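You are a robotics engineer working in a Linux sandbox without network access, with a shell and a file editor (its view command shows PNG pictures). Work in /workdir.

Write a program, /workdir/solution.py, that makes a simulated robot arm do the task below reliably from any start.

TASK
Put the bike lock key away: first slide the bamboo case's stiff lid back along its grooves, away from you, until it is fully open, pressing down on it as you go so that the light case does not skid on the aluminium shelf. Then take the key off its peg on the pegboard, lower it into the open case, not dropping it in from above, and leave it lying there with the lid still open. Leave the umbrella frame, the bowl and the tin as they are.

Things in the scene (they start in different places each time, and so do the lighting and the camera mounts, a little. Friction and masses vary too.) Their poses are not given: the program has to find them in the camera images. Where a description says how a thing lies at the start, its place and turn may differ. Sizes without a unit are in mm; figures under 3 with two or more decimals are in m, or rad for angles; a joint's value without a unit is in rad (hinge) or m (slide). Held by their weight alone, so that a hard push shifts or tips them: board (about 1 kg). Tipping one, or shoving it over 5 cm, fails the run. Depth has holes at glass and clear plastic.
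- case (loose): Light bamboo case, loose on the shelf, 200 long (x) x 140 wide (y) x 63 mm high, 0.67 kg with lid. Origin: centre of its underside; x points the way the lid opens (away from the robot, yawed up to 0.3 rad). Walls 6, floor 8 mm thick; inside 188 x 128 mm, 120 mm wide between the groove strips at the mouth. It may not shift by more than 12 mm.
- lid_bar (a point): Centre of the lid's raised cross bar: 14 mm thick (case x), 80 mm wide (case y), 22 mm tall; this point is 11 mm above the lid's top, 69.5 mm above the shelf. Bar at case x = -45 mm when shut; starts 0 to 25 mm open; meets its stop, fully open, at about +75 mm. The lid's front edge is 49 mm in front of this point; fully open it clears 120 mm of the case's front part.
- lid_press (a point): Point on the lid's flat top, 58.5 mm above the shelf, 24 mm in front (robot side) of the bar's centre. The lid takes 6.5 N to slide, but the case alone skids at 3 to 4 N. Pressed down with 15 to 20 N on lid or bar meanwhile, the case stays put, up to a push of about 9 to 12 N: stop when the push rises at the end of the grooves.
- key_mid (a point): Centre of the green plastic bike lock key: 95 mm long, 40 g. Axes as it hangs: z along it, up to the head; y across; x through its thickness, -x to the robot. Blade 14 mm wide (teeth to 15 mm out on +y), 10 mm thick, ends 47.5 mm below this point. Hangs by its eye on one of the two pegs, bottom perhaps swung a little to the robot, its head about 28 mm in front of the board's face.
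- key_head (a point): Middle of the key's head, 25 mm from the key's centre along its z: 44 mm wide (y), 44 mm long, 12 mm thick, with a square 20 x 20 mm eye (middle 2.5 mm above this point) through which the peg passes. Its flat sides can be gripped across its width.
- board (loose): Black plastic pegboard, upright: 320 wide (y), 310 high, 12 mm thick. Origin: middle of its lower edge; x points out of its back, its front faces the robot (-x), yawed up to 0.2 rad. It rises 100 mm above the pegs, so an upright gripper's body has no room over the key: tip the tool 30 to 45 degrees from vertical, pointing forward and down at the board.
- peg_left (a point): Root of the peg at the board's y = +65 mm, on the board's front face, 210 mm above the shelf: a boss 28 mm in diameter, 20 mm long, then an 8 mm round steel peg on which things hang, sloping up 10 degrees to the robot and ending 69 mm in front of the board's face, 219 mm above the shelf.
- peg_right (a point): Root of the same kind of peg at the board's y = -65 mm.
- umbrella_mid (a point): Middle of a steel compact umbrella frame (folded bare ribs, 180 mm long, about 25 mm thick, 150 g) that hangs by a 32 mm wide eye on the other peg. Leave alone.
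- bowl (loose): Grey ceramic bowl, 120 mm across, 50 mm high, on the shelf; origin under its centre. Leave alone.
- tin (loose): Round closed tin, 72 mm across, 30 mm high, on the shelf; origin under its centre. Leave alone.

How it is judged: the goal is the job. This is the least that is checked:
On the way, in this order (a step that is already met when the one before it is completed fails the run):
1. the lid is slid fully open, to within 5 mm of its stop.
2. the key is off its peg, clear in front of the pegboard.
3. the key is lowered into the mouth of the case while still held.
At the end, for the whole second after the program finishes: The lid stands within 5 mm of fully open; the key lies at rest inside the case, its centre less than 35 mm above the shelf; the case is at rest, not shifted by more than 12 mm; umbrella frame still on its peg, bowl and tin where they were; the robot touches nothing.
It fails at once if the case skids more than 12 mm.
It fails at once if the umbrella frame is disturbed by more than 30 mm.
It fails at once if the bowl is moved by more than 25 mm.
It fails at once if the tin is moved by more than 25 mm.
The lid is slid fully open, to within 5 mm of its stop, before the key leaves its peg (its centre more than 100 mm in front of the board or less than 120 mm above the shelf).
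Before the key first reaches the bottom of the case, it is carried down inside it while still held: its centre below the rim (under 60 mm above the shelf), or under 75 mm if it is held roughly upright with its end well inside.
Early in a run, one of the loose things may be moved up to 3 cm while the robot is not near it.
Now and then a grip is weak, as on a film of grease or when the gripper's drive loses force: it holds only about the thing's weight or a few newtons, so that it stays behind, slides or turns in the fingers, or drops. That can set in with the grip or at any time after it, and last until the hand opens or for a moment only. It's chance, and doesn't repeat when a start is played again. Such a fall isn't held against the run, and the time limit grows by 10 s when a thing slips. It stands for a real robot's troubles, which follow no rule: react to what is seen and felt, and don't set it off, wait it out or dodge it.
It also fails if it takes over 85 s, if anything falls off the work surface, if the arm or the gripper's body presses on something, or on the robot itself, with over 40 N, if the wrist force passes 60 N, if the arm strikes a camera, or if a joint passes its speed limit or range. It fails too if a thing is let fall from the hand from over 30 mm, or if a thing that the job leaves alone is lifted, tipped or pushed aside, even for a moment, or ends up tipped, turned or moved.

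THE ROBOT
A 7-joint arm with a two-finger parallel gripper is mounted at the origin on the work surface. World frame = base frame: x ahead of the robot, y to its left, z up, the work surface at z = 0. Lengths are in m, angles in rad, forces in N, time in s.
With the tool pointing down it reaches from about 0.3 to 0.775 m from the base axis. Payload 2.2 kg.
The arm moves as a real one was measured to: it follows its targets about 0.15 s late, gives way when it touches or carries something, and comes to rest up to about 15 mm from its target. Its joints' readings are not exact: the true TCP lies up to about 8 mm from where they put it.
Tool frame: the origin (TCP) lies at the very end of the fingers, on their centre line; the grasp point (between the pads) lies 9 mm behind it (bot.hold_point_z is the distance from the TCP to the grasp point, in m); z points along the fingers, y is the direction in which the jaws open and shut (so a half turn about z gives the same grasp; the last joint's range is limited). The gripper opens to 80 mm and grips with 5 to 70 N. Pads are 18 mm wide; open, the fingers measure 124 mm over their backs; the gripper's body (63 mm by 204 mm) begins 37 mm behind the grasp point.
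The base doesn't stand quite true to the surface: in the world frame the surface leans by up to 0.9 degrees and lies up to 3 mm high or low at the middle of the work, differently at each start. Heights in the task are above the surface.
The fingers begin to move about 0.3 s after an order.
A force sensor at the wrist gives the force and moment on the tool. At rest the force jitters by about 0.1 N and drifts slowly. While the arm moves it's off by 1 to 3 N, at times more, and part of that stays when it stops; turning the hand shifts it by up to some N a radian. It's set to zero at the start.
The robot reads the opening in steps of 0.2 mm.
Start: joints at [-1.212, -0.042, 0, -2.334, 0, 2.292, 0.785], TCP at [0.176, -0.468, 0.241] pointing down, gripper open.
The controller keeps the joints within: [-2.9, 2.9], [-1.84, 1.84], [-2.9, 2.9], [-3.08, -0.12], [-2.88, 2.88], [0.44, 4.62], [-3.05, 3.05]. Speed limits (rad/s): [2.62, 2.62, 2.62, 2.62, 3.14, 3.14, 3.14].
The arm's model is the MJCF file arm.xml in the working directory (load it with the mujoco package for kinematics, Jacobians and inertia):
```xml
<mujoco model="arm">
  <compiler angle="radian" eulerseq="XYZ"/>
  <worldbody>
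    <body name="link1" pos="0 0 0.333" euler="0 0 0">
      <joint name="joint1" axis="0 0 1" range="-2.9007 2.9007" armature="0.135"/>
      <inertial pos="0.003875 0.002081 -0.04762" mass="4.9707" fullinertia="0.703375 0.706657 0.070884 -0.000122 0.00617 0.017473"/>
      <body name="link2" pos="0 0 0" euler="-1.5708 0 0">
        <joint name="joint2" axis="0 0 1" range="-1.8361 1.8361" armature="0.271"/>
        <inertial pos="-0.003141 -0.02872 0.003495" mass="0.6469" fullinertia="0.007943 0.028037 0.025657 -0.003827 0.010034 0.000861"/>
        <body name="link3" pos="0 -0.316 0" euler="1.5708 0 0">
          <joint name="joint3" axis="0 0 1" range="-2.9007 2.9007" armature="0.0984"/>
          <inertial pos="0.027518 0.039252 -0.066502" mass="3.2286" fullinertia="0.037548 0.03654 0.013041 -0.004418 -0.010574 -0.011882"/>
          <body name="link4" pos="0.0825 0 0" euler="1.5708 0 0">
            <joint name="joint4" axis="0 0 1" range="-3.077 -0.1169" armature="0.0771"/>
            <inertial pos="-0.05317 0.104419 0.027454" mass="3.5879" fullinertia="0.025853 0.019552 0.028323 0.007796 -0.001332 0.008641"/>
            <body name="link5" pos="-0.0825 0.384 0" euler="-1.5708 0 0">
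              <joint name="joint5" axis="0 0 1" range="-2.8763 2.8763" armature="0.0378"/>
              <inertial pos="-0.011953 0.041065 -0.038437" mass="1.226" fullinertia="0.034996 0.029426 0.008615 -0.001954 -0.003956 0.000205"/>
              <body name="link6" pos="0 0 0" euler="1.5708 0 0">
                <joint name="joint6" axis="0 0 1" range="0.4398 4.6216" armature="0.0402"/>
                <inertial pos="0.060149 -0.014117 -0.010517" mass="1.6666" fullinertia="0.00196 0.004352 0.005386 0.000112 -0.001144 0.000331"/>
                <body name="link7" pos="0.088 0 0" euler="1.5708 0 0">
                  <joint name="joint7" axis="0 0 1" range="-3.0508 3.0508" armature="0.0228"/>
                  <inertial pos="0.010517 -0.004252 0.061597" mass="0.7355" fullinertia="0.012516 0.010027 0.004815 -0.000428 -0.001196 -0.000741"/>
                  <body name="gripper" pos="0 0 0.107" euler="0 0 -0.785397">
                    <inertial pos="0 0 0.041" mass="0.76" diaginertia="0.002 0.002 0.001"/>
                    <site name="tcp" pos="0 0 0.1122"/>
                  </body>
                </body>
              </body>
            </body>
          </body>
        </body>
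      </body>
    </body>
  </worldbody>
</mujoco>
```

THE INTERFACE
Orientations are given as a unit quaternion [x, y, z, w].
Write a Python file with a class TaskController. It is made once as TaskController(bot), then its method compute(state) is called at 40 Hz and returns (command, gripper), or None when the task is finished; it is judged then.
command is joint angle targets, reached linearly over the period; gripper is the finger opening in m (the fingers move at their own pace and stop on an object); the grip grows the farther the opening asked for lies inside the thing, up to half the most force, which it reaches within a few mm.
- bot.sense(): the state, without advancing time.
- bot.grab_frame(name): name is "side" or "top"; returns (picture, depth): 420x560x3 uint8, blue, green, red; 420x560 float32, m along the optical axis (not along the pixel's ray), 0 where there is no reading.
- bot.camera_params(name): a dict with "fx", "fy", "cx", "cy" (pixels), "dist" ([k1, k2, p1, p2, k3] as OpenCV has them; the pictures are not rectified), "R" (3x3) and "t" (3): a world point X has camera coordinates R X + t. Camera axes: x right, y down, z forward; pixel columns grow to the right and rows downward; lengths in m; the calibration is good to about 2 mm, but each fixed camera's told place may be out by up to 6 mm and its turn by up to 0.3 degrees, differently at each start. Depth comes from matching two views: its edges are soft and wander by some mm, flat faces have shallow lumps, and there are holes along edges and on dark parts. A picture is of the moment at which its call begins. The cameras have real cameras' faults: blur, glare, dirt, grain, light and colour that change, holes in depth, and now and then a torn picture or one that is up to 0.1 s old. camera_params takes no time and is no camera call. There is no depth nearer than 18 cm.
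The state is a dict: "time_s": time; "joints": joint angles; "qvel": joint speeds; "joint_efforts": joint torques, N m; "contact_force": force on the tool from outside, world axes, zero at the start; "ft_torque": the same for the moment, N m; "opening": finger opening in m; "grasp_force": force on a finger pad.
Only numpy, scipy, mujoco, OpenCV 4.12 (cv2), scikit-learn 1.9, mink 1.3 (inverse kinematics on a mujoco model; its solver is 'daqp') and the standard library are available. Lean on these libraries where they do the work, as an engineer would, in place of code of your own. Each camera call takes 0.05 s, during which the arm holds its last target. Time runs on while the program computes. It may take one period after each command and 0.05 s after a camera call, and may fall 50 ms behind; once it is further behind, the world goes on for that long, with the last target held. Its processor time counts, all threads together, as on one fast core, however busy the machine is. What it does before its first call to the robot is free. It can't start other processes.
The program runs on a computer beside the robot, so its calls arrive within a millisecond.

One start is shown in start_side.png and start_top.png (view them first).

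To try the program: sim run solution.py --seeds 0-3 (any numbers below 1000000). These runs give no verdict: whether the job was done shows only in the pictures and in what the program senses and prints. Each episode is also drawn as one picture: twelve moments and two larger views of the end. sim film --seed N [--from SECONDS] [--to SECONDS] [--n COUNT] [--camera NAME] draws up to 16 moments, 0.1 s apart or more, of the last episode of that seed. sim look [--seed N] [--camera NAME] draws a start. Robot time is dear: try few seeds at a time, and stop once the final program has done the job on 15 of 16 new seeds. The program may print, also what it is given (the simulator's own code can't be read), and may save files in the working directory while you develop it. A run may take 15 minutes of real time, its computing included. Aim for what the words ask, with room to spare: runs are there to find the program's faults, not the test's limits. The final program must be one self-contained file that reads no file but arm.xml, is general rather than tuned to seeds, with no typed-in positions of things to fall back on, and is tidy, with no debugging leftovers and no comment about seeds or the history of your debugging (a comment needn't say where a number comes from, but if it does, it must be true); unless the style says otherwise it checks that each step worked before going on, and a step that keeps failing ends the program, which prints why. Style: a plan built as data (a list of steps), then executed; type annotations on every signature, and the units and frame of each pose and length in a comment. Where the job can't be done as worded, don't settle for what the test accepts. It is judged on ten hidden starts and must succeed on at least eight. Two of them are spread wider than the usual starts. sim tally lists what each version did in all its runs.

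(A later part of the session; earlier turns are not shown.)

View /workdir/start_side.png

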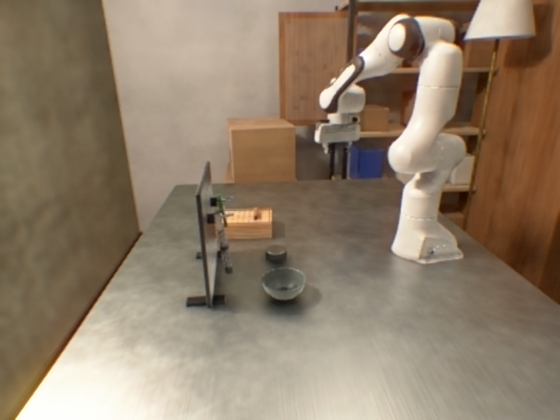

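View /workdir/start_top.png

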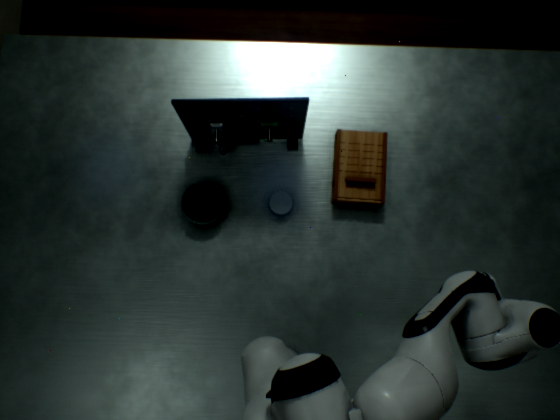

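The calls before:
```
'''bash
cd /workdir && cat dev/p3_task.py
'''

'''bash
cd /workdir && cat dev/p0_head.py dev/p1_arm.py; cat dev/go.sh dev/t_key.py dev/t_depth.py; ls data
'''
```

```text
# ------------------------------------------------------------------ the job

SHOW_TILT = 1.0  # rad, turns the hand's flat side up to the top camera
MOVED_PIXELS = 40  # so many changed pixels in the side view mean that the case has moved
PRESS_FORCE = 19.0  # N, down on the lid
LID_FORCE = 6.5  # N, slides the lid
PRESS_GAP = 0.026  # m, from the bar's centre back to the fingertips
KEY_TILT = 0.54  # rad, of the tool at the pegboard
KEY_GRIP_Z = 0.035  # m, key frame; high on the head, so that the peg's end clears the palm
APPROACH = 0.12  # m, the straight way in to a fallen key
DRAG_FORCE = 4.0  # N, down on a key that is dragged
KEY_WEIGHT = 0.4  # N
PEG_SLACK = 0.005  # m, the lift that centres the peg in the key's eye
LOWEST_GRIP = RIM_Z + 0.006 + PALM_Z - GRASP_Z  # m, case z of the grasp point with the palm just over the rim
TIP_ON_FLOOR = FLOOR_Z + 0.004  # m, case z of the middle of the key's end when it touches
# Detours (rad, per joint) for the middle of a path, smallest first: they lift the hand or draw it in.
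BOWS = sorted((np.array([0, shoulder, 0, elbow, 0, wrist, 0]) for shoulder, elbow, wrist in itertools.product(
    (0, -0.08, -0.18, -0.3, -0.45, -0.65), (0, -0.15, -0.3, 0.25), (0, -0.35, -0.7))),
    key=lambda bow: np.linalg.norm(bow * (1, 1, 1, 1, 1, 0.4, 1)))


@dataclass(frozen=True)
class Step:
    """One entry of the plan. The action checks its own effect and raises StepFailed."""
    name: str
    action: Callable[[], Motion]
    retry_from: str  # the step to go back to after a failure
    attempts: int = 3
    skip_if: Callable[[], bool] = bool


@dataclass(frozen=True)
class Grip:
    """A way to grip the lying key across its width."""
    place: float  # m, key z
    opening: float  # m, of the jaws on the way in
    skews: tuple[float, ...]  # rad, headings off the key's; the closing jaws turn the key square
    cost: float  # m of room that a dearer grip must gain


GRIPS = [Grip(KEY_HEAD_Z, 0.07, (0.0, -0.25, 0.25), cost=0.0),
         Grip(-0.014, 0.044, (0.0, -0.3, 0.3, -0.55, 0.55), cost=0.003),
         Grip(-0.032, 0.044, (0.0, -0.3, 0.3, -0.55, 0.55), cost=0.004)]


def hand_room(tool: Pose, opening: float, points: Array) -> float:
    """Least gap (m, at most 12 mm) between points and the hand with this opening (m); all in one frame."""
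    local = tool.to_local(points)
    local[:, 1] = np.abs(local[:, 1])
    half = opening / 2
    boxes = [((-0.01, half, -0.02), (0.01, half + 0.012, 0.0)),  # tool frame: a fingertip,
             ((-0.011, half, PALM_Z), (0.011, half + 0.022, -0.02)),  # its finger,
             ((-0.023, -0.104, -0.09), (0.023, 0.104, PALM_Z)),  # the body near the palm
             ((-0.032, -0.104, -0.15), (0.032, 0.104, -0.09))]  # and near the flange
    return min(float(box_distance(local, *box).min(initial=0.012)) for box in boxes)


class TaskController:
    def __init__(self, bot: Any) -> None:
        self.arm = Arm()
        self.top, self.side = Camera(bot, "top"), Camera(bot, "side")
        self.shelf = upright(0, 0, 0)  # shelf frame in base, as the top camera tells it
        self.errors: dict[str, tuple[Array, Array]] = {}  # per site: place, seen minus true (m, base)
        self.missed_sightings = 0
        self.board: Optional[Pose] = None  # shelf frame
        self.umbrella_y = 0.0  # m, board frame; known once the key has been seen on the other peg
        self.case: Optional[Pose] = None  # shelf frame
        self.bar = BAR_SHUT_X  # m, case x of the lid's bar
        self.lid_height: Optional[float] = None  # m, base z at which the fingertips felt the lid
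        self.stop_felt = False  # whether the last push on the lid ended at its stop
        self.key = upright(0, 0, 0)  # shelf frame, where it was last seen at rest
        self.key_place = "peg"  # "peg", "shelf" or "case"
        self.view: Optional[View] = None  # shelf frame, the last look from the top
        self.side_view: Optional[View] = None  # base frame, taken with the lid's last measurement
        self.grip_width = 0.0  # m, the opening at which the jaws met the key
        self.tip = np.zeros(3)  # m, tool frame, the held key's far end
        self.laid = False  # whether the key was still held when it was let go in the case
        self.plan = [
            Step("survey", self.survey, retry_from="survey"),
            Step("find the lid", self.find_lid, retry_from="survey"),
            Step("slide the lid", self.slide_lid, retry_from="find the lid", attempts=4),
            Step("check the lid", self.check_lid, retry_from="find the lid"),
            Step("find the key", self.find_key, retry_from="find the key", skip_if=self.holding),
            Step("make room for a grip", self.drag_key, retry_from="make room for a grip", skip_if=self.can_take_key),
            Step("take the key", self.take_key, retry_from="find the key", attempts=4,
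                 skip_if=lambda: self.holding() or self.key_place == "case"),
            Step("carry the key", self.carry_key, retry_from="find the key", skip_if=lambda: self.key_place == "case"),
            Step("lay the key down", self.lay_key, retry_from="find the key", attempts=4,
                 skip_if=lambda: self.key_place == "case"),
            Step("check the result", self.check_result, retry_from="find the key", attempts=2),
        ]
        self.run = self.execute()

    def compute(self, state: dict[str, Any]) -> Optional[tuple[Array, float]]:
        self.arm.sense(state)
        try:
            next(self.run)
        except StopIteration:
            return None
        return self.arm.command(), self.arm.jaws

    def execute(self) -> Motion:
        """Run the plan; after a failure go back as the step says, until its attempts are used up."""
        names = [step.name for step in self.plan]
        failures = dict.fromkeys(names, 0)
        index = 0
        while index < len(self.plan):
            step = self.plan[index]
            try:
                if not step.skip_if():
                    yield from step.action()
                index += 1
            except StepFailed as failure:
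                failures[step.name] += 1
                print(f"{self.arm.state['time_s']:.1f} s: '{step.name}' failed: {failure}")
                if failures[step.name] >= step.attempts:
                    print(f"Giving up: '{step.name}' failed {step.attempts} times.")
                    return
                index = names.index(step.retry_from)
        if self.laid:
            print("Done: the key lies in the open case.")
        else:
            print("The key lies in the open case, but it slipped in; the hand cannot reach it there to lay it again.")

    # -------------------------------------------------------------- frames and paths

    def in_base(self, pose: Pose) -> Pose:
        """A shelf-frame pose in the base frame, corrected by the hand sightings near it."""
        told = self.shelf @ pose
        if not self.errors:
            return told
        places, errors = zip(*self.errors.values())
        weights = 1 / (np.linalg.norm(np.array(places)[:, :2] - told.p[:2], axis=1) + 0.02) ** 3
        return told.shifted(-np.average(errors, axis=0, weights=weights))

    @property
    def case_in_base(self) -> Pose:
        """The case frame in the base frame, at the height found by touch once there is one."""
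        case = self.in_base(self.case)
        if self.lid_height is None:
            return case
        return case.shifted((self.lid_height - case.to_parent(LID_Z * UP)[2]) * UP)

    def clearance(self, joints: Array, lowest: float = 0.085) -> float:
        """Least gap (m) from wrist, hand and held key to the board, its things, the column and a height (m)."""
        centres, radii = self.arm.balls_at(joints)
        if self.holding():
            centres, radii = np.vstack([centres, self.arm.pose_at(joints).to_parent(self.tip)]), np.append(radii, 0.02)
        local = self.in_base(self.board).to_local(centres)
        gaps = [box_distance(local, (0, -0.16, 0), (0.012, 0.16, 0.31)),  # m, board frame: board, pegs, umbrella
                box_distance(local, (-0.075, -0.09, 0.12), (0, 0.09, 0.23)),
                box_distance(local, (-0.056, self.umbrella_y - 0.025, 0), (0, self.umbrella_y + 0.025, 0.23)),
                box_distance(centres, (0, 0, 0), (0, 0, 0.333)) - 0.075,  # m, base frame: the arm's column
                centres[:, 2] - lowest + 0.03]
        return float(np.min(np.array(gaps) - radii))

    def hand_in_sight(self, joints: Array) -> bool:
        """Whether the wrist leaves the top camera a free view of both ends of the hand."""
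        centres, radii = (part[:WRIST_BALLS] for part in self.arm.balls_at(joints))
        ends = self.arm.pose_at(joints).to_parent([(HAND_FACE_X, y, -0.085) for y in (-0.11, 0.11)])
        sights = self.top.pose.p - ends
        misses = np.cross(centres[:, None] - ends, sights / np.linalg.norm(sights, axis=1, keepdims=True))
        return bool(np.all(np.linalg.norm(misses, axis=2) > radii[:, None] + 0.012))

    def posture_for(self, goals: list[Pose], onward: Optional[Array] = None, show: bool = False) -> Array:
        """Joint angles (rad) for the first of the goals (base frame) with room to spare, or else the roomiest.

        onward: a straight move (m, base frame) from there that needs room too. show: keep the hand in sight.
        """
        best, room = None, -0.003
        for goal, swivel in itertools.product(goals, (0.0, -0.5, 0.5)):
            joints = self.arm.joints_for(goal, swivel)
            if joints is None or (show and (abs(joints[2]) > 0.8 or not self.hand_in_sight(joints))):
                continue
            gap = self.clearance(joints)
            for share in () if onward is None else (0.5, 1.0):
                later = self.arm.solve(goal.shifted(share * onward), joints, 4, 1e-5)
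                gap = min(gap, self.clearance(later, lowest=-1.0))
            if gap > room:
                best, room = joints, gap
                if room > 0.015:
                    break
        if best is None:
            raise StepFailed(f"no clear posture near {goals[0].p.round(3)}")
        return best

    def entry_for(self, outer: Pose, inner: Pose) -> Array:
        """Joint angles (rad) at outer from which the straight way to inner (base frame) turns the joints least."""
        options = []
        for swivel in (0.0, -0.4, 0.4, -0.8, 0.8):
            start = self.arm.joints_for(inner, swivel)
            if start is None:
                continue
            joints = start
            for share in (0.25, 0.5, 0.75, 1.0):
                joints = self.arm.solve(inner.shifted(share * (outer.p - inner.p)), joints, 3, 1e-6)
            if np.linalg.norm(self.arm.pose_at(joints).p - outer.p) < 0.002:
                options.append((np.linalg.norm(joints - start) + 0.3 * np.hypot(joints[2], joints[4]), joints))
        if not options:
            raise StepFailed(f"the arm cannot reach {inner.p.round(3)}")
        return min(options, key=lambda option: option[0])[1]

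    def travel(self, end: Array) -> Motion:
        """Go to the joint angles end (rad) on a curve in joint space, bowed as far as it takes to have room."""
        start = self.arm.reference
        shares = np.linspace(0.04, 0.96, 20)
        needed = np.interp(shares, (0, 0.25, 0.75, 1), (min(0.025, self.clearance(start) - 0.004), 0.025,
                                                        0.025, min(0.025, self.clearance(end) - 0.004)))
        best, best_margin = None, -0.012
        for flatness, bow in itertools.product((3, 8), BOWS):
            def curve(s: float, flatness: int = flatness, bow: Array = bow) -> Array:
                bulge = 1 - abs(2 * s - 1) ** flatness
                return np.clip(start + s * (end - start) + bulge * bow, JOINT_LOW, JOINT_HIGH)

            margin = np.inf
            for share, gap in zip(shares, needed):
                margin = min(margin, self.clearance(curve(share)) - gap)
                if margin < best_margin:
                    break
            if margin > best_margin:
                best, best_margin = curve, margin
            if margin > 0:
                break
        if best is None:
            raise StepFailed("there is no clear path")
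        yield from self.arm.follow(best)

    def feel(self, direction: Array, distance: float, speed: float, force: float) -> Motion:
        """Creep up to distance (m) along direction (base frame) at speed (m/s); return True if force (N) stops it."""
        arm = self.arm
        start, rest = arm.target, arm.force(8)
        for gone in np.arange(0, distance, speed * DT) + speed * DT:
            arm.aim(start.shifted(min(gone, distance) * direction))
            yield
            if np.min((rest - list(arm.forces)[-3:]) @ direction) > force:
                arm.halt()
                return True
        return False

    def show_hand(self, spots: list[Array]) -> Motion:
        """Turn the hand's flat side up to the top camera, at the first workable spot (m, shelf frame)."""
        spots = [turn("z", -0.12 * self.missed_sightings) @ spot for spot in spots]
        poses = [self.in_base(tool_pose(spot, np.arctan2(spot[1], spot[0]) + aside, SHOW_TILT))
                 for aside in (0.0, -0.4, 0.4) for spot in spots]
        yield from self.travel(self.posture_for(poses, show=True))
        yield from self.arm.settle(0.003)

    def look(self, site: str) -> View:
        """A view from the top in the shelf frame; also notes how far off the shown hand is seen at this site."""
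        view, tool = self.top.look(), self.arm.pose
        try:
            self.errors[site] = tool.p, find_hand(view, tool)
        except StepFailed:
            if site not in self.errors:
                self.missed_sightings += 1
                raise
        self.view = view.seen_from(self.shelf)
        return self.view

    # -------------------------------------------------------------- the lid

    def survey(self) -> Motion:
        """Find the shelf, the board and the case from afar."""
        yield
        view = self.top.look(3)
        self.shelf = find_shelf(view)
        view = view.seen_from(self.shelf)
        self.board = find_board(view, self.board)
        self.case, self.bar = find_case(view, self.board, self.case)

    def inspect_case(self, from_side_too: bool = False) -> Motion:
        """Hold the hand beside the case, away from the board, and measure both in one view."""
        distance = np.hypot(*self.case.p[:2])
        bearing = (np.arctan2(self.case.p[1], self.case.p[0])
                   + np.sign(self.case.p[1] - self.board.p[1]) * np.arcsin(0.235 / distance))
        yield from self.show_hand([turn("z", bearing) @ (max(distance - 0.02, 0.5), 0, 0.16)])
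        if from_side_too:
            self.side_view = self.side.look(3)
        view = self.look("case")
        self.board = find_board(view, self.board)
        self.case, self.bar = find_case(view, self.board, self.case)
< truncated lines 282-410 >
...ax(np.linalg.norm(ends, axis=1))]
        self.tip = np.array([np.copysign(np.hypot(x, y), x), 0.0, z])
        return narrowest < self.grip_width < widest and self.gripping_firmly()

    def take_key(self) -> Motion:
        yield from self.unhook_key() if self.key_place == "peg" else self.pick_up_key()

    def unhook_key(self) -> Motion:
        """Grip the head across its width, centre the peg in the eye and draw the key off along the peg."""
        arm, board = self.arm, self.in_base(self.board)
        point = self.board.to_local(self.key.to_parent((-0.002, 0, KEY_GRIP_Z)))
        grasp = board @ grip_pose(point, 0.0, KEY_TILT)
        outer = grasp.shifted(0.075 * board.R @ PEG_OUT + 0.025 * UP)
        yield from self.travel(self.entry_for(outer, grasp))
        rest = arm.force(8)
        blocked = yield from arm.line(grasp, 0.055, until=lambda: np.linalg.norm(arm.force(4) - rest) > 5)
        if not blocked:
            yield from arm.settle()
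            rest = arm.force(8)
            if (yield from self.close_on_key(KEY_WIDTH - 0.004, KEY_WIDTH + 0.004)):
                if (yield from self.draw_off(board, point[0] - PEG_END_X, rest)):
                    return
        arm.jaws = 0.07
        yield from arm.wait(0.7)
        yield from arm.line(outer, 0.06)
        raise StepFailed("something is in the way" if blocked else "the grip on the key did not hold")

    def draw_off(self, board: Pose, peg_left: float, rest: Array) -> Motion:
        """Draw the key along the rest of its peg (m), giving way to it sideways; return whether it came.

        board: base frame. rest: the wrist force (N, base frame) before the grip.
        """
        arm = self.arm
        start, out = arm.target, board.R @ PEG_OUT
        length = peg_left + 0.02
        give = np.zeros(3)  # m, board frame
        for time in np.arange(0, 2.4, DT):
            felt = (arm.force(5) - rest) @ board.R + KEY_WEIGHT * UP
            excess = felt - np.clip(felt, -0.6, 0.6)
            give = np.clip(give + DT * excess * (0, 0.012, 0.005), -0.004, 0.004)
            gone = length * (0.1 * min(time / 0.6, 1.0) + 0.9 * smooth(np.clip((time - 0.4) / 2.0, 0, 1)))
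            arm.aim(start.shifted(gone * out + PEG_SLACK * smooth(min(time / 0.6, 1.0)) * UP + board.R @ give))
            yield
            if not self.holding():
                self.key_place = "peg" if gone < peg_left else "shelf"
                return False
            if not self.gripping_firmly() and gone < peg_left - 0.012:  # still safe to hang it back
                yield from arm.line(start, 0.03, until=lambda: not self.holding())
                return False
        self.key_place = "shelf"
        yield from arm.line(arm.target.shifted(-0.04 * board.R[:, 0]), 0.06)
        return self.holding()

    # -------------------------------------------------------------- a fallen key

    def things_around_key(self) -> Array:
        """Points (m, shelf frame) on and under the low things near the lying key, without the key's own."""
        view, (x, y, z) = self.view, self.key.p
        around = inside(view.points, (x - 0.22, y - 0.22, max(0.013, z)), (x + 0.22, y + 0.22, 0.1))
        points = view.points[cv2.morphologyEx(around.astype(np.uint8), cv2.MORPH_OPEN, np.ones((2, 2))) > 0][::2]
        local = self.key.to_local(points)
        points = points[np.min([box_distance(local, *box) for box in KEY_BOXES], axis=0) > 0.009]
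        tops = points + 0.007 * UP  # depth rounds off thin rims
        return np.vstack([tops, tops[tops[:, 2] > z + 0.025] - 0.018 * UP])

    def reachable(self, pose: Pose) -> bool:
        """Whether the tool can take this pose (shelf frame), and back out of it, clear of the board."""
        for back in (0.0, APPROACH):
            joints = self.arm.joints_for(self.in_base(pose.shifted(-back * pose.R[:, 2])))
            if joints is None or self.clearance(joints, lowest=-1.0) < 0.003:
                return False
        return True

    def approach(self, goal: Pose, short: float) -> Motion:
        """Come in along the fingers to short (m) of goal (base frame); back out if something is in the way."""
        arm = self.arm
        outer = goal.shifted(-APPROACH * goal.R[:, 2])
        yield from self.travel(self.entry_for(outer, goal))
        rest = arm.force(8)
        if (yield from arm.line(goal.shifted(-short * goal.R[:, 2]), 0.055,
                                until=lambda: np.linalg.norm(arm.force(4) - rest) > 4.5)):
            arm.halt()
            yield from arm.line(outer, 0.08)
            raise StepFailed("something is in the way")
        yield from arm.settle()

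    def choose_pick(self) -> Optional[tuple[Pose, Grip]]:
        """The roomiest way to grip the lying key, if any: the tool's pose (shelf frame) and the kind of grip.

        The tool leans towards the key's far end, so that this end hangs lowest under an upright hand.
        """
        things = self.things_around_key()
        bearing = np.arctan2(self.key.p[1], self.key.p[0])
        options = []
        for grip in GRIPS:
            to_tip = -np.sign(grip.place) * self.key.R[:2, 2]
            for skew, lean in itertools.product(grip.skews, (0.0, 0.2, 0.35, 0.5, 0.65)):
                yaw = (np.arctan2(to_tip[1], to_tip[0]) + skew - bearing + np.pi / 2) % np.pi - np.pi / 2 + bearing
                way = np.sign(to_tip @ (np.cos(yaw), np.sin(yaw)))
                pose = grip_pose(self.key.to_parent(grip.place * UP) + 0.005 * UP, yaw, way * lean)
                room = hand_room(pose, grip.opening, things)
                if room > 0.002:
                    options.append((grip.cost + 0.005 * abs(skew) + 0.005 * abs(lean - 0.3) - room, pose, grip))
        options.sort(key=lambda option: option[0])
        return next(((pose, grip) for _, pose, grip in options if self.reachable(pose)), None)

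    def choose_drag(self) -> tuple[Pose, Pose]:
        """Tool poses (shelf frame) between which a fingertip on the key draws it out from the board."""
        things = self.things_around_key()
        options = []
        for place, yaw, tilt, course, length in itertools.product(
                (-0.036, KEY_HEAD_Z), (0.0, -0.3, 0.3), (0.4, 0.55, 0.7), (0.0, -0.6, 0.6, -1.1, 1.1), (0.07, 0.04)):
            heading = self.board.yaw + yaw
            spot = self.key.to_parent(place * UP)
            start = tool_pose(spot + turn("z", heading) @ (0.006, 0, 0.009), heading, tilt)
            end = start.shifted(turn("z", self.board.yaw + course) @ (-length, 0, 0))
            room = 1.0
            for share in (0.0, 1.0, 0.5, 0.25, 0.75):
                if room > 0.004:
                    room = min(room, hand_room(start.shifted(share * (end.p - start.p)), 0.0, things))
            if room > 0.004:
                options.append((self.board.to_local(end.p)[0] - 2 * room, start, end))
        for _, start, end in sorted(options, key=lambda option: option[0])[:60]:
            if self.reachable(start) and self.reachable(end):
                return start, end
        raise StepFailed("the key lies where the hand cannot get at it")

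    def can_take_key(self) -> bool:
        return self.holding() or self.key_place != "shelf" or self.choose_pick() is not None

    def drag_key(self) -> Motion:
        """Press a fingertip on a key that lies too close to the board to be gripped, and draw it out."""
        arm = self.arm
        start, end = (self.in_base(pose) for pose in self.choose_drag())
        along = start.R[:, 2]
        arm.jaws, self.grip_width = 0.0, 0.0
        yield from self.approach(start, 0.025)
        touched = yield from self.feel(along, 0.035, 0.02, 2.0)
        if touched and arm.pose.p[2] < start.p[2] + 0.01:
            arm.stiff, arm.push = False, -DRAG_FORCE * UP
            yield from arm.line(arm.target.shifted(end.p - start.p), 0.045)
            arm.stiff, arm.push = True, np.zeros(3)
        yield from arm.line(arm.target.shifted(-APPROACH * along), 0.12)
        yield from self.find_key()
        if not self.can_take_key():
            raise StepFailed("there is still no room to grip the key")

    def pick_up_key(self) -> Motion:
        """Grip the key where it has fallen and lift it."""
        arm = self.arm
        pose, grip = self.choose_pick()
        grasp = self.in_base(pose)
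        along = grasp.R[:, 2]
        arm.jaws, self.grip_width = grip.opening, 0.0
        yield from self.approach(grasp, 0.02)
        if (yield from self.feel(along, 0.026, 0.018, 2.0)):
            yield from arm.line(arm.target.shifted(0.0015 * UP), 0.02)
        astride = arm.pose.p[2] < grasp.p[2] + 0.008
        if astride and not (yield from self.close_on_key(0.007, KEY_WIDTH + 0.008)):
            arm.jaws = grip.opening
            yield from arm.wait(0.7)
        yield from arm.line(grasp.shifted(-APPROACH * along + 0.02 * UP), 0.08)
        self.require_key()

    # -------------------------------------------------------------- into the case

    def require_key(self) -> None:
        if not self.holding():
            raise StepFailed("the key is not in the hand")

    def held_key(self) -> tuple[float, float, float]:
        """How the key sticks out of the grip: side (+-1, tool x), angle from the fingers (rad), length (m)."""
        reach = self.tip - GRASP_Z * UP
        way = 1.0 if reach[0] > 0.005 else -1.0
        return way, float(np.arctan2(way * reach[0], reach[2])), float(np.linalg.norm(reach))

    def note_key_angle(self, angle: float) -> None:
        """Record that the key has turned between the pads to angle (rad, from tool z towards tool x)."""
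        self.tip = GRASP_Z * UP + self.held_key()[2] * np.array([np.sin(angle), 0.0, np.cos(angle)])

    def carry_key(self) -> Motion:
        """Bring the key over the case and see whether it has turned in the fingers."""
        above = self.case_in_base @ tool_pose((np.mean(MOUTH_X), 0, 0.175))
        yield from self.travel(self.posture_for([above], onward=above.R @ (0.035, 0, 0.15)))
        self.require_key()
        yield from self.arm.settle(0.002)
        way, angle, length = self.held_key()
        seen = find_held_angle(self.side.look(3).seen_from(self.arm.pose), length)
        if seen is not None and abs(seen - way * angle) > 0.33:
            self.note_key_angle(seen)

    def grip_x(self, slant: float) -> float:
        """Case x (m) of the grasp point for the key's slant (rad from upright).

        The far end enters well inside the mouth; the grip goes no farther than where the lying key is centred.
        """
        way, _, length = self.held_key()
        entering = 0.028 - length * np.sin(slant)
        lying = 0.043 - length * np.sin(self.slant_at(LOWEST_GRIP))
        return float(np.mean(MOUTH_X) + way * max(entering, lying))

    def entry_pose(self) -> tuple[Pose, float]:
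        """The tool (base frame) with the key just short of the case's floor, and the key's slant (rad).

        A steep key would jam instead of turning, so the tool slants it as far as the board leaves room.
        """
        way, angle, length = self.held_key()
        height = max(TIP_ON_FLOOR + length + 0.008, RIM_Z + 0.025)
        for slant in np.maximum(angle, (0.5, 0.35, 0.2, 0.0)):
            entry = self.case_in_base @ grip_pose((self.grip_x(slant), 0, height), 0.0, way * (slant - angle))
            if self.clearance(self.arm.solve(entry, self.arm.reference, 6, 1e-4), lowest=-1.0) > 0.02:
                break
        return entry, float(slant)

    def lay_key(self) -> Motion:
        """Set the slanting key's far end on the case's floor, swing the rest down about it, and let go."""
        arm, case = self.arm, self.case_in_base
        way, angle, _ = self.held_key()
        entry, slant = self.entry_pose()
        above = entry.shifted(0.06 * UP)
        yield from arm.line(above, 0.06)
        yield from arm.wait(0.35)
        rest = arm.force(6)
        jammed = yield from arm.line(entry, 0.045, until=lambda: arm.force(4)[2] - rest[2] > 3.5)
        if not jammed:
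            yield from arm.settle(0.002)
            self.require_key()
            jammed = arm.force(8)[2] - rest[2] > 2.2
        if jammed:  # on the rim: the key sticks out farther than was thought
            self.note_key_angle(way * (angle + 0.25))
        elif (yield from self.feel(-UP, self.grip_height() - LOWEST_GRIP, 0.022, 1.5)):
            felt = self.slant_at(self.grip_height())
            if felt < min(slant, 1.0) - 0.17:  # steeper than was thought
                self.note_key_angle(way * (felt - (slant - angle)))
                jammed = True
            else:
                jammed = yield from self.swing_down(case)
        if jammed:
            arm.halt()
            yield from arm.line(above, 0.08)
            raise StepFailed("the key met the case too high up")
        yield from arm.wait(0.2)
        self.laid = self.holding()
        arm.jaws = self.grip_width + 0.012
        yield from arm.wait(0.9)
        yield from arm.line(arm.target.shifted(0.095 * UP), 0.08)

    def grip_height(self) -> float:
        """Case z (m) of the grasp point's target."""
        return float(self.case_in_base.to_local(self.arm.target.to_parent(GRASP_Z * UP))[2])

    def slant_at(self, height: float) -> float:
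        """The key's angle (rad) from upright with its far end on the floor and the grip at height (m, case z)."""
        return float(np.arccos(np.clip((height - TIP_ON_FLOOR) / self.held_key()[2], 0, 0.99)))

    def swing_down(self, case: Pose) -> Motion:
        """Lower the grip on an arc about the key's far end, then straight down; the key turns between the pads.

        case: base frame. Returns whether the key jammed while too high to be let go.
        """
        arm = self.arm
        way, _, length = self.held_key()
        tool = case.inverse() @ arm.target
        x, _, z = tool.to_parent(GRASP_Z * UP)
        tilt = np.arcsin(tool.R[0, 2])
        first, last = self.slant_at(z), self.slant_at(LOWEST_GRIP)
        rest = arm.force()
        for u in np.linspace(0, 1, round((0.5 + 1.8 * abs(last - first)) / DT)):
            slant = first + smooth(u) * (last - first)
            along = way * max(way * x - length * (np.sin(slant) - np.sin(first)), way * self.grip_x(last))
            height = TIP_ON_FLOOR + length * np.cos(slant)
            arm.aim(case @ grip_pose((along, 0, height), 0.0, tilt * (1 - smooth(min(1.0, 1.3 * u)))))
            yield
            if arm.force()[2] - rest[2] > 12:
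                arm.halt()
                return height > LOWEST_GRIP + 0.015
        return False

    def check_result(self) -> Motion:
        """See that the lid is still open and that the key lies in the case."""
        yield from self.check_lid()
        if not self.locate_key() or self.key_place != "case":
            self.key_place, self.laid = "shelf", False
            raise StepFailed("the key is not in the case")
```

```text
"""Put the bike lock key away: slide the case open, take the key off its peg, lay it inside.

Units are m, rad, N and s throughout. Frames:
  base   the robot's base, with the TCP where the joint readings put it.
  shelf  the world as the top camera sees it, levelled so that z is the height above the shelf.
  tool   origin at the TCP, z along the fingers, y along the jaws' travel.
  case   origin under the case's centre, x the way the lid opens, z up.
  board  origin on the shelf under the middle of the board's FRONT FACE, x into the board, z up.
  key    origin at the key's centre, z towards its head, y across it, x through it.
Looking at the hand ties the shelf frame to the base frame near each place of work.
"""
from __future__ import annotations

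import itertools
from collections import deque
from dataclasses import dataclass
from typing import Any, Callable, Generator, Iterator, Optional

import cv2
import mink
import mujoco
import numpy as np
from scipy.optimize import least_squares
from scipy.spatial.transform import Rotation
from scipy.special import expit
from scipy.stats import binned_statistic

Array = np.ndarray
Motion = Generator[None, None, Any]  # yields once per control period

DT = 0.025  # s, control period
UP = np.array([0.0, 0.0, 1.0])
GRASP_Z = -0.009  # m, tool frame, between the pads
PALM_Z = -0.046  # m, tool frame, where the hand's body begins


class StepFailed(Exception):
    """A step did not have its effect; the message says why."""


# ------------------------------------------------------------------ geometry

@dataclass(frozen=True)
class Pose:
    """A frame in its parent frame: origin p (m) and axes R (columns)."""
    p: Array
    R: Array

    def __matmul__(self, child: Pose) -> Pose:
        return Pose(self.to_parent(child.p), self.R @ child.R)

    def to_parent(self, points: Any) -> Array:
        return np.asarray(points) @ self.R.T + self.p

    def to_local(self, points: Any) -> Array:
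        return (np.asarray(points) - self.p) @ self.R

    def inverse(self) -> Pose:
        return Pose(-self.p @ self.R, self.R.T)

    def shifted(self, offset: Any) -> Pose:
        """The same axes, moved by offset (m, parent frame)."""
        return Pose(self.p + offset, self.R)

    @property
    def yaw(self) -> float:
        return float(np.arctan2(self.R[1, 0], self.R[0, 0]))


def turn(axis: str, angle: float) -> Array:
    return Rotation.from_euler(axis, angle).as_matrix()


def upright(x: float, y: float, yaw: float) -> Pose:
    """A frame standing on the shelf at (x, y) (m), turned by yaw (rad)."""
    return Pose(np.array([x, y, 0.0]), turn("z", yaw))


def tool_pose(tcp: Any, yaw: float = 0.0, tilt: float = 0.0) -> Pose:
    """The tool at tcp (m), pointing down and tipped forward by tilt towards the heading yaw (rad)."""
    return Pose(np.asarray(tcp, float), turn("z", yaw) @ turn("y", -tilt) @ turn("x", np.pi))


def grip_pose(point: Any, yaw: float = 0.0, tilt: float = 0.0) -> Pose:
    """Like tool_pose, but with the grasp point, not the TCP, at point (m)."""
    return tool_pose(point, yaw, tilt) @ Pose(-GRASP_Z * UP, np.eye(3))


def smooth(u: float) -> float:
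    """Minimum-jerk progress for the share u of a move's duration."""
    return u ** 3 * (10 - 15 * u + 6 * u * u)


def box_distance(points: Array, low: Any, high: Any) -> Array:
    """Signed distance (m) of each point from the axis-aligned box between two corners."""
    beyond = np.maximum(np.asarray(low) - points, points - np.asarray(high))
    return np.linalg.norm(np.maximum(beyond, 0), axis=-1) + np.minimum(beyond.max(axis=-1), 0)


def box_corners(low: Any, high: Any) -> Array:
    return np.array(list(itertools.product(*zip(low, high))))


# ------------------------------------------------------------------ the things (m)

RIM_Z, LID_Z, FLOOR_Z = 0.063, 0.0585, 0.008  # case frame
BAR_SHUT_X, BAR_OPEN_X = -0.045, 0.075  # case frame, centre of the lid's bar
MOUTH_X = (-0.094, 0.026)  # case frame, front wall to the open lid's edge
PEG_Y = 0.065  # board frame, either side
PEG_OUT = np.array([-np.cos(np.radians(10)), 0.0, np.sin(np.radians(10))])  # board frame, root to end
PEG_END_X = -0.069  # board frame
HUNG_HEAD = np.array([-0.028, 0.0, 0.203])  # board frame, middle of the hung key's head (y: from its peg)
HUNG_SWING = 0.15  # rad, of the hung key's blade towards the robot; about the peg's slope
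KEY_HALF, KEY_HEAD_Z, KEY_WIDTH = 0.0475, 0.025, 0.044  # key frame
KEY_BOXES = [((-0.006, -0.022, 0.003), (0.006, 0.022, 0.047)),  # key frame, corners of the head
             ((-0.005, -0.007, -0.0475), (0.005, 0.010, 0.003))]  # and of the blade with its teeth


# ------------------------------------------------------------------ the arm

# The arm's servo, identified from its joint efforts: a joint spring and damper, another pair
# acting on the flange (3 linear, 3 angular), Coulomb friction and a delay.
JOINT_STIFFNESS = np.array([40.0, 30, 50, 25, 35, 25, 10])  # N m/rad
JOINT_DAMPING = np.array([4.0, 6, 5, 5, 3, 2, 1])  # N m s/rad
FLANGE_STIFFNESS = np.repeat([750.0, 15.0], 3)  # N/m, N m/rad
FLANGE_DAMPING = np.repeat([37.0, 2.0], 3)  # N s/m, N m s/rad
JOINT_FRICTION = np.array([1.0, 0.9, 0.8, 0.85, 0.85, 1.0, 0.48])  # N m
JOINT_BIAS = np.array([0.0, -0.95, 0, 0.7, 0, -0.17, 0])  # N m, weight the servo leaves uncarried
SERVO_DELAY = 4  # control periods
JOINT_LOW = np.array([-2.9, -1.84, -2.9, -3.08, -2.88, 0.44, -3.05]) + 0.04  # rad
JOINT_HIGH = np.array([2.9, 1.84, 2.9, -0.12, 2.88, 4.62, 3.05]) - 0.04  # rad
MAX_JOINT_SPEED = 1.7  # rad/s, for the reference
MAX_JOINT_ACCELERATION = 4.0  # rad/s^2
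# Balls that roughly cover the wrist and hand: body, centre in its frame (m), radius (m).
BALLS = [("link5", (0, 0.06, 0), 0.07), ("link5", (0, 0.08, -0.09), 0.045), ("link6", (0, 0, 0), 0.065),
         ("link6", (0.088, 0.03, 0), 0.06), ("link7", (0, 0, 0.07), 0.055), ("gripper", (0, 0, 0.1), 0.02),
         *[("gripper", (0, y, z), 0.03) for y in (-0.078, -0.03, 0.03, 0.078) for z in (0.005, 0.04)]]
WRIST_BALLS = 4  # the first so many lie behind the flange


class Arm:
    """Kinematics, a tracking loop around the compliant servo, and moves. Poses: tool in base."""

    def __init__(self) -> None:
        self.model = mujoco.MjModel.from_xml_path("arm.xml")
        self.model.jnt_range[:] = np.c_[JOINT_LOW, JOINT_HIGH]
        self.data = mujoco.MjData(self.model)
        self.config = mink.Configuration(self.model)
        self.reach = mink.FrameTask("tcp", "site", position_cost=1.0, orientation_cost=0.3)
        self.posture = mink.PostureTask(self.model, cost=0.002 * np.array([1, 1, 2, 1, 1.5, 1, 0.3]))
        self.limits = [mink.ConfigurationLimit(self.model)]
        self.state: dict[str, Any] = {}
        self.reference = np.zeros(7)  # rad, where the joints should be
        self.past: deque[Array] = deque(maxlen=SERVO_DELAY + 1)  # recent references
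        self.trim = np.zeros(7)  # N m, integral action
        self.stiff = True  # False: no error feedback, so the arm gives way in contact
        self.push = np.zeros(3)  # N, base frame, to be exerted at the TCP
        self.jaws = 0.08  # m, opening asked for
        self.forces: deque[Array] = deque(maxlen=40)  # N, base frame, recent wrist readings

    def sense(self, state: dict[str, Any]) -> None:
        if not self.state:
            self.state = state
            self.halt()
        self.state = state
        self.forces.append(np.array(state["contact_force"]))

    def halt(self) -> None:
        """Make the present joint angles the reference."""
        self.reference = np.array(self.state["joints"])
        self.past.extend([self.reference] * self.past.maxlen)

    def force(self, periods: int = 3) -> Array:
        """Wrist force (N, base frame), averaged over the last periods."""
        return np.mean(list(self.forces)[-periods:], axis=0)

    def pose_at(self, joints: Array) -> Pose:
        self.data.qpos[:] = joints
        mujoco.mj_kinematics(self.model, self.data)
        return Pose(self.data.site_xpos[0].copy(), self.data.site_xmat[0].reshape(3, 3).copy())

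    @property
    def pose(self) -> Pose:
        return self.pose_at(self.state["joints"])

    @property
    def target(self) -> Pose:
        return self.pose_at(self.reference)

    def balls_at(self, joints: Array) -> tuple[Array, Array]:
        """Centres (m, base frame) and radii (m) of the balls that cover the wrist and hand."""
        self.pose_at(joints)
        bodies = [self.data.body(name) for name, _, _ in BALLS]
        centres = [body.xpos + body.xmat.reshape(3, 3) @ ball[1] for body, ball in zip(bodies, BALLS)]
        return np.array(centres), np.array([ball[2] for ball in BALLS])

    def command(self) -> Array:
        """Joint targets (rad) that make the servo exert what following the reference takes."""
        speed = (self.reference - self.past[-1]) / DT
        acceleration = np.clip((speed - (self.past[-1] - self.past[-2]) / DT) / DT,
                               -MAX_JOINT_ACCELERATION, MAX_JOINT_ACCELERATION)
        error = self.past[1] - self.state["joints"]
        self.past.append(self.reference)
        self.data.qpos[:] = self.state["joints"]
        mujoco.mj_fwdPosition(self.model, self.data)
        inertial = np.zeros(7)
        mujoco.mj_mulM(self.model, self.data, inertial, acceleration)
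        flange, tcp = np.zeros((6, 7)), np.zeros((3, 7))
        mujoco.mj_jacBody(self.model, self.data, flange[:3], flange[3:], self.model.body("gripper").id)
        mujoco.mj_jacSite(self.model, self.data, tcp, None, 0)
        stiffness = np.diag(JOINT_STIFFNESS) + flange.T * FLANGE_STIFFNESS @ flange
        damping = np.diag(JOINT_DAMPING) + flange.T * FLANGE_DAMPING @ flange
        urge = speed / 0.02
        self.trim *= np.exp(-DT * (0.5 + np.abs(speed) / 0.03))
        if self.stiff:
            urge = urge + error / 0.004
            if np.abs(speed).max() < 0.3:
                self.trim = np.clip(self.trim + 2.5 * DT * stiffness @ error, -1.5, 1.5)
        torque = (inertial + damping @ speed + 0.9 * JOINT_FRICTION * np.tanh(urge) + JOINT_BIAS
                  + self.trim + tcp.T @ self.push)
        return np.clip(self.reference + np.linalg.solve(stiffness, torque), JOINT_LOW, JOINT_HIGH)

    def solve(self, goal: Pose, near: Array, iterations: int, damping: float) -> Array:
        """Joint angles (rad) for goal that stay close to near."""
        self.config.update(near)
        self.posture.set_target(near)
        self.reach.set_target(mink.SE3.from_rotation_and_translation(mink.SO3.from_matrix(goal.R), goal.p))
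        for _ in range(iterations):
            step = mink.solve_ik(self.config, [self.reach, self.posture], 1.0, "daqp", damping, limits=self.limits)
            self.config.integrate_inplace(step, 1.0)
        return self.config.q.copy()

    def joints_for(self, goal: Pose, swivel: float = 0.0) -> Optional[Array]:
        """Joint angles (rad) for goal with the elbow up and swung out by about swivel (rad), if any."""
        bearing = np.arctan2(goal.p[1], goal.p[0])
        lean = np.arcsin(np.clip(goal.R[:2, 2] @ [np.cos(bearing), np.sin(bearing)], -1, 1))
        heading = np.arctan2(goal.R[0, 1], -goal.R[1, 1])
        twist = (bearing - heading + np.pi) % (2 * np.pi) - np.pi
        near = np.array([bearing - swivel, 0.2, swivel, -2.4, 0.0, 2.6 + lean, np.pi / 4 + twist])
        joints = self.solve(goal, np.clip(near, JOINT_LOW, JOINT_HIGH), 25, 2e-4)
        joints = self.solve(goal, joints, 4, 1e-6)
        reached = self.pose_at(joints)
        exact = np.linalg.norm(reached.p - goal.p) < 0.002 and np.abs(reached.R - goal.R).max() < 0.02
        return joints if exact else None

    def aim(self, goal: Pose) -> None:
        """Set this period's reference to goal, which is close to the last one."""
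        step = self.solve(goal, self.reference, 2, 1e-6) - self.reference
        self.reference = self.reference + step / max(1.0, np.abs(step).max() / (MAX_JOINT_SPEED * DT))

    def wait(self, seconds: float) -> Motion:
        for _ in range(round(seconds / DT)):
            yield

    def follow(self, curve: Callable[[float], Array]) -> Motion:
        """Run along curve, which gives the joint angles (rad) for a progress from 0 to 1."""
        samples = np.array([curve(smooth(u)) for u in np.linspace(0, 1, 21)])
        tcp = np.array([self.pose_at(joints).p for joints in samples])
        seconds = max(0.8, np.linalg.norm(np.diff(tcp, axis=0), axis=1).sum() / 0.3,
                      20 * np.abs(np.diff(samples, axis=0)).max() / MAX_JOINT_SPEED,
                      20 * np.sqrt(np.abs(np.diff(samples, 2, axis=0)).max() / MAX_JOINT_ACCELERATION))
        for u in np.linspace(0, 1, round(seconds / DT) + 1)[1:]:
            self.reference = curve(smooth(u))
            yield

    def line(self, goal: Pose, speed: float, until: Callable[[], bool] = bool) -> Motion:
        """Go straight to goal at the mean speed (m/s); return True if until() cut the move short."""
        start = self.target
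        twist = Rotation.from_matrix(goal.R @ start.R.T).as_rotvec()
        seconds = max(0.35, np.linalg.norm(goal.p - start.p) / speed, np.linalg.norm(twist) / 0.6)
        for u in np.linspace(0, 1, round(seconds / DT) + 1)[1:]:
            s = smooth(u)
            self.aim(Pose(start.p + s * (goal.p - start.p), Rotation.from_rotvec(s * twist).as_matrix() @ start.R))
            yield
            if until():
                return True
        return False

    def settle(self, tolerance: float = 0.001) -> Motion:
        """Wait, for at most 1.5 s, until the TCP rests within tolerance (m) of its target."""
        yield from self.wait(0.2)
        for _ in range(52):
            if np.linalg.norm(self.pose.p - self.target.p) < tolerance and np.abs(self.state["qvel"]).max() < 0.02:
                return
            yield


#!/bin/bash
# usage: go.sh seeds [extra.py]
cd /workdir; cat dev/p0_head.py dev/p1_arm.py dev/p2_vis.py dev/p3_task.py > solution.py
cat solution.py dev/dbg_tail.py $2 > dev/dbg.py
sim run dev/dbg.py --seeds $1 > dev/last.log
python - <<'P'
import re,os
for blk in re.split(r'(?m)^(?=seed \d+: )',open('dev/last.log').read()):
    m=re.match(r'seed (\d+)',blk);f=re.search(r'/workdir/data/run_\d+.pkl',blk)
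    if m and f:
        import pickle,glob
        a,_,c=pickle.load(open(f[0],'rb'));pickle.dump((a,dict(pickle.load(open(g,'rb')) for g in sorted(glob.glob(f[0]+'.*'))),c),open('data/r%s.pkl'%m[1],'wb'))
        for g in glob.glob(f[0]+'*'): os.remove(g)
P
grep -v data/run_ dev/last.log
import sys;sys.path.insert(0,'dev')
from t_vis import *
R=[]
for sd in sys.argv[1:]:
  log,shots,fr=pickle.load(open(f'data/r{sd}.pkl','rb'));S=[d for (t,n),d in shots.items() if n=='top' and d['step'] in('survey','find the key')][:3];row=[]
  for d in (S+S)[:3]:
    v=Camera(B(d),'top').look();v=v.seen_from(find_shelf(v));b=find_board(v,Pose(*fr['board']));u,w=v.pixels(b.to_parent([-.03,0,.2]))[0].astype(int)
    k=find_hung_key(v,b);print(sd,k and k.p,[round(match_key(v,v.green,b@Pose(HUNG_HEAD+(0,y,0),turn('y',.15))@Pose(-KEY_HEAD_Z*UP,np.eye(3)),5)[0],2) for y in(.065,-.065)])
    im=np.uint8((np.mean([f[0] for f in d['top']],0)/255)**.45*255)
    row.append(np.vstack([cv2.resize(a[w-25:w+30,u-60:u+60],None,fx=5,fy=5) for a in(im,cv2.cvtColor(np.uint8(np.clip(v.green*100,0,255)),8))]))
  R.append(np.hstack(row))
cv2.imwrite('dev/a.png',np.vstack(R))
import sys,glob,re;sys.path.insert(0,'dev')
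from t_vis import *
R={}
for f in sorted(glob.glob('data/r*.pkl')):
  log,shots,fr=pickle.load(open(f,'rb'));sh=None;got=False
  for (t,n),d in shots.items():
    if n!='top' or d['step'] not in('survey','check the lid','find the key','check the result'): continue
    if d['step']=='find the key' and t>21: continue
    v=Camera(B(d),'top').look();sh=sh or find_shelf(v);v=v.seen_from(sh);b=find_board(v,Pose(*fr['board']));L=b.to_local(v.points)
    low=[int(inside(L,(-.07,y-.025,.035),(-.015,y+.025,.11)).sum()) for y in(.065,-.065)]
    if d['step']=='survey':
        k=find_hung_key(v,b);ky=.065 if k is None else np.sign(k.p[1])*.065
    i=int(ky<0);M=L-(0,ky,0);M[...,1]=abs(M[...,1])
    head=int(inside(M,(-.045,.008,.17),(-.02,.026,.235)).sum())
    st='absent' if d['step']=='check the result' else 'present'
    R.setdefault(st+' head',[]).append(head);R.setdefault(st+' low at key peg',[]).append(low[i]);R.setdefault('low at umbrella',[]).append(low[1-i])
    if d['step'].startswith('check'):
        c,bar=find_case(v,b,None);C=c.to_local(v.points);z=C[inside(C,(-.075,-.04,-.01),(.012,.04,.06))][:,2]
        R.setdefault(d['step']+' relief',[]).append(round((np.percentile(z,85)-np.percentile(z,25))*1e3,1))
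for k,x in R.items(): print(k,sorted(x))
e1_0.pkl
e1_1.pkl
r1.pkl
r10.pkl
r100.pkl
r101.pkl
r1017.pkl
r102.pkl
r103.pkl
r12.pkl
r13.pkl
r14.pkl
r15.pkl
r16.pkl
r17.pkl
r2.pkl
r205.pkl
r207.pkl
r3.pkl
r4.pkl
r5.pkl
r6.pkl
r7.pkl
r8.pkl
r9.pkl
s0.pkl
s1.pkl
s10.pkl
s11.pkl
s2.pkl
s3.pkl
s4.pkl
s5.pkl
s6.pkl
s7.pkl
s8.pkl
s9.pkl
```

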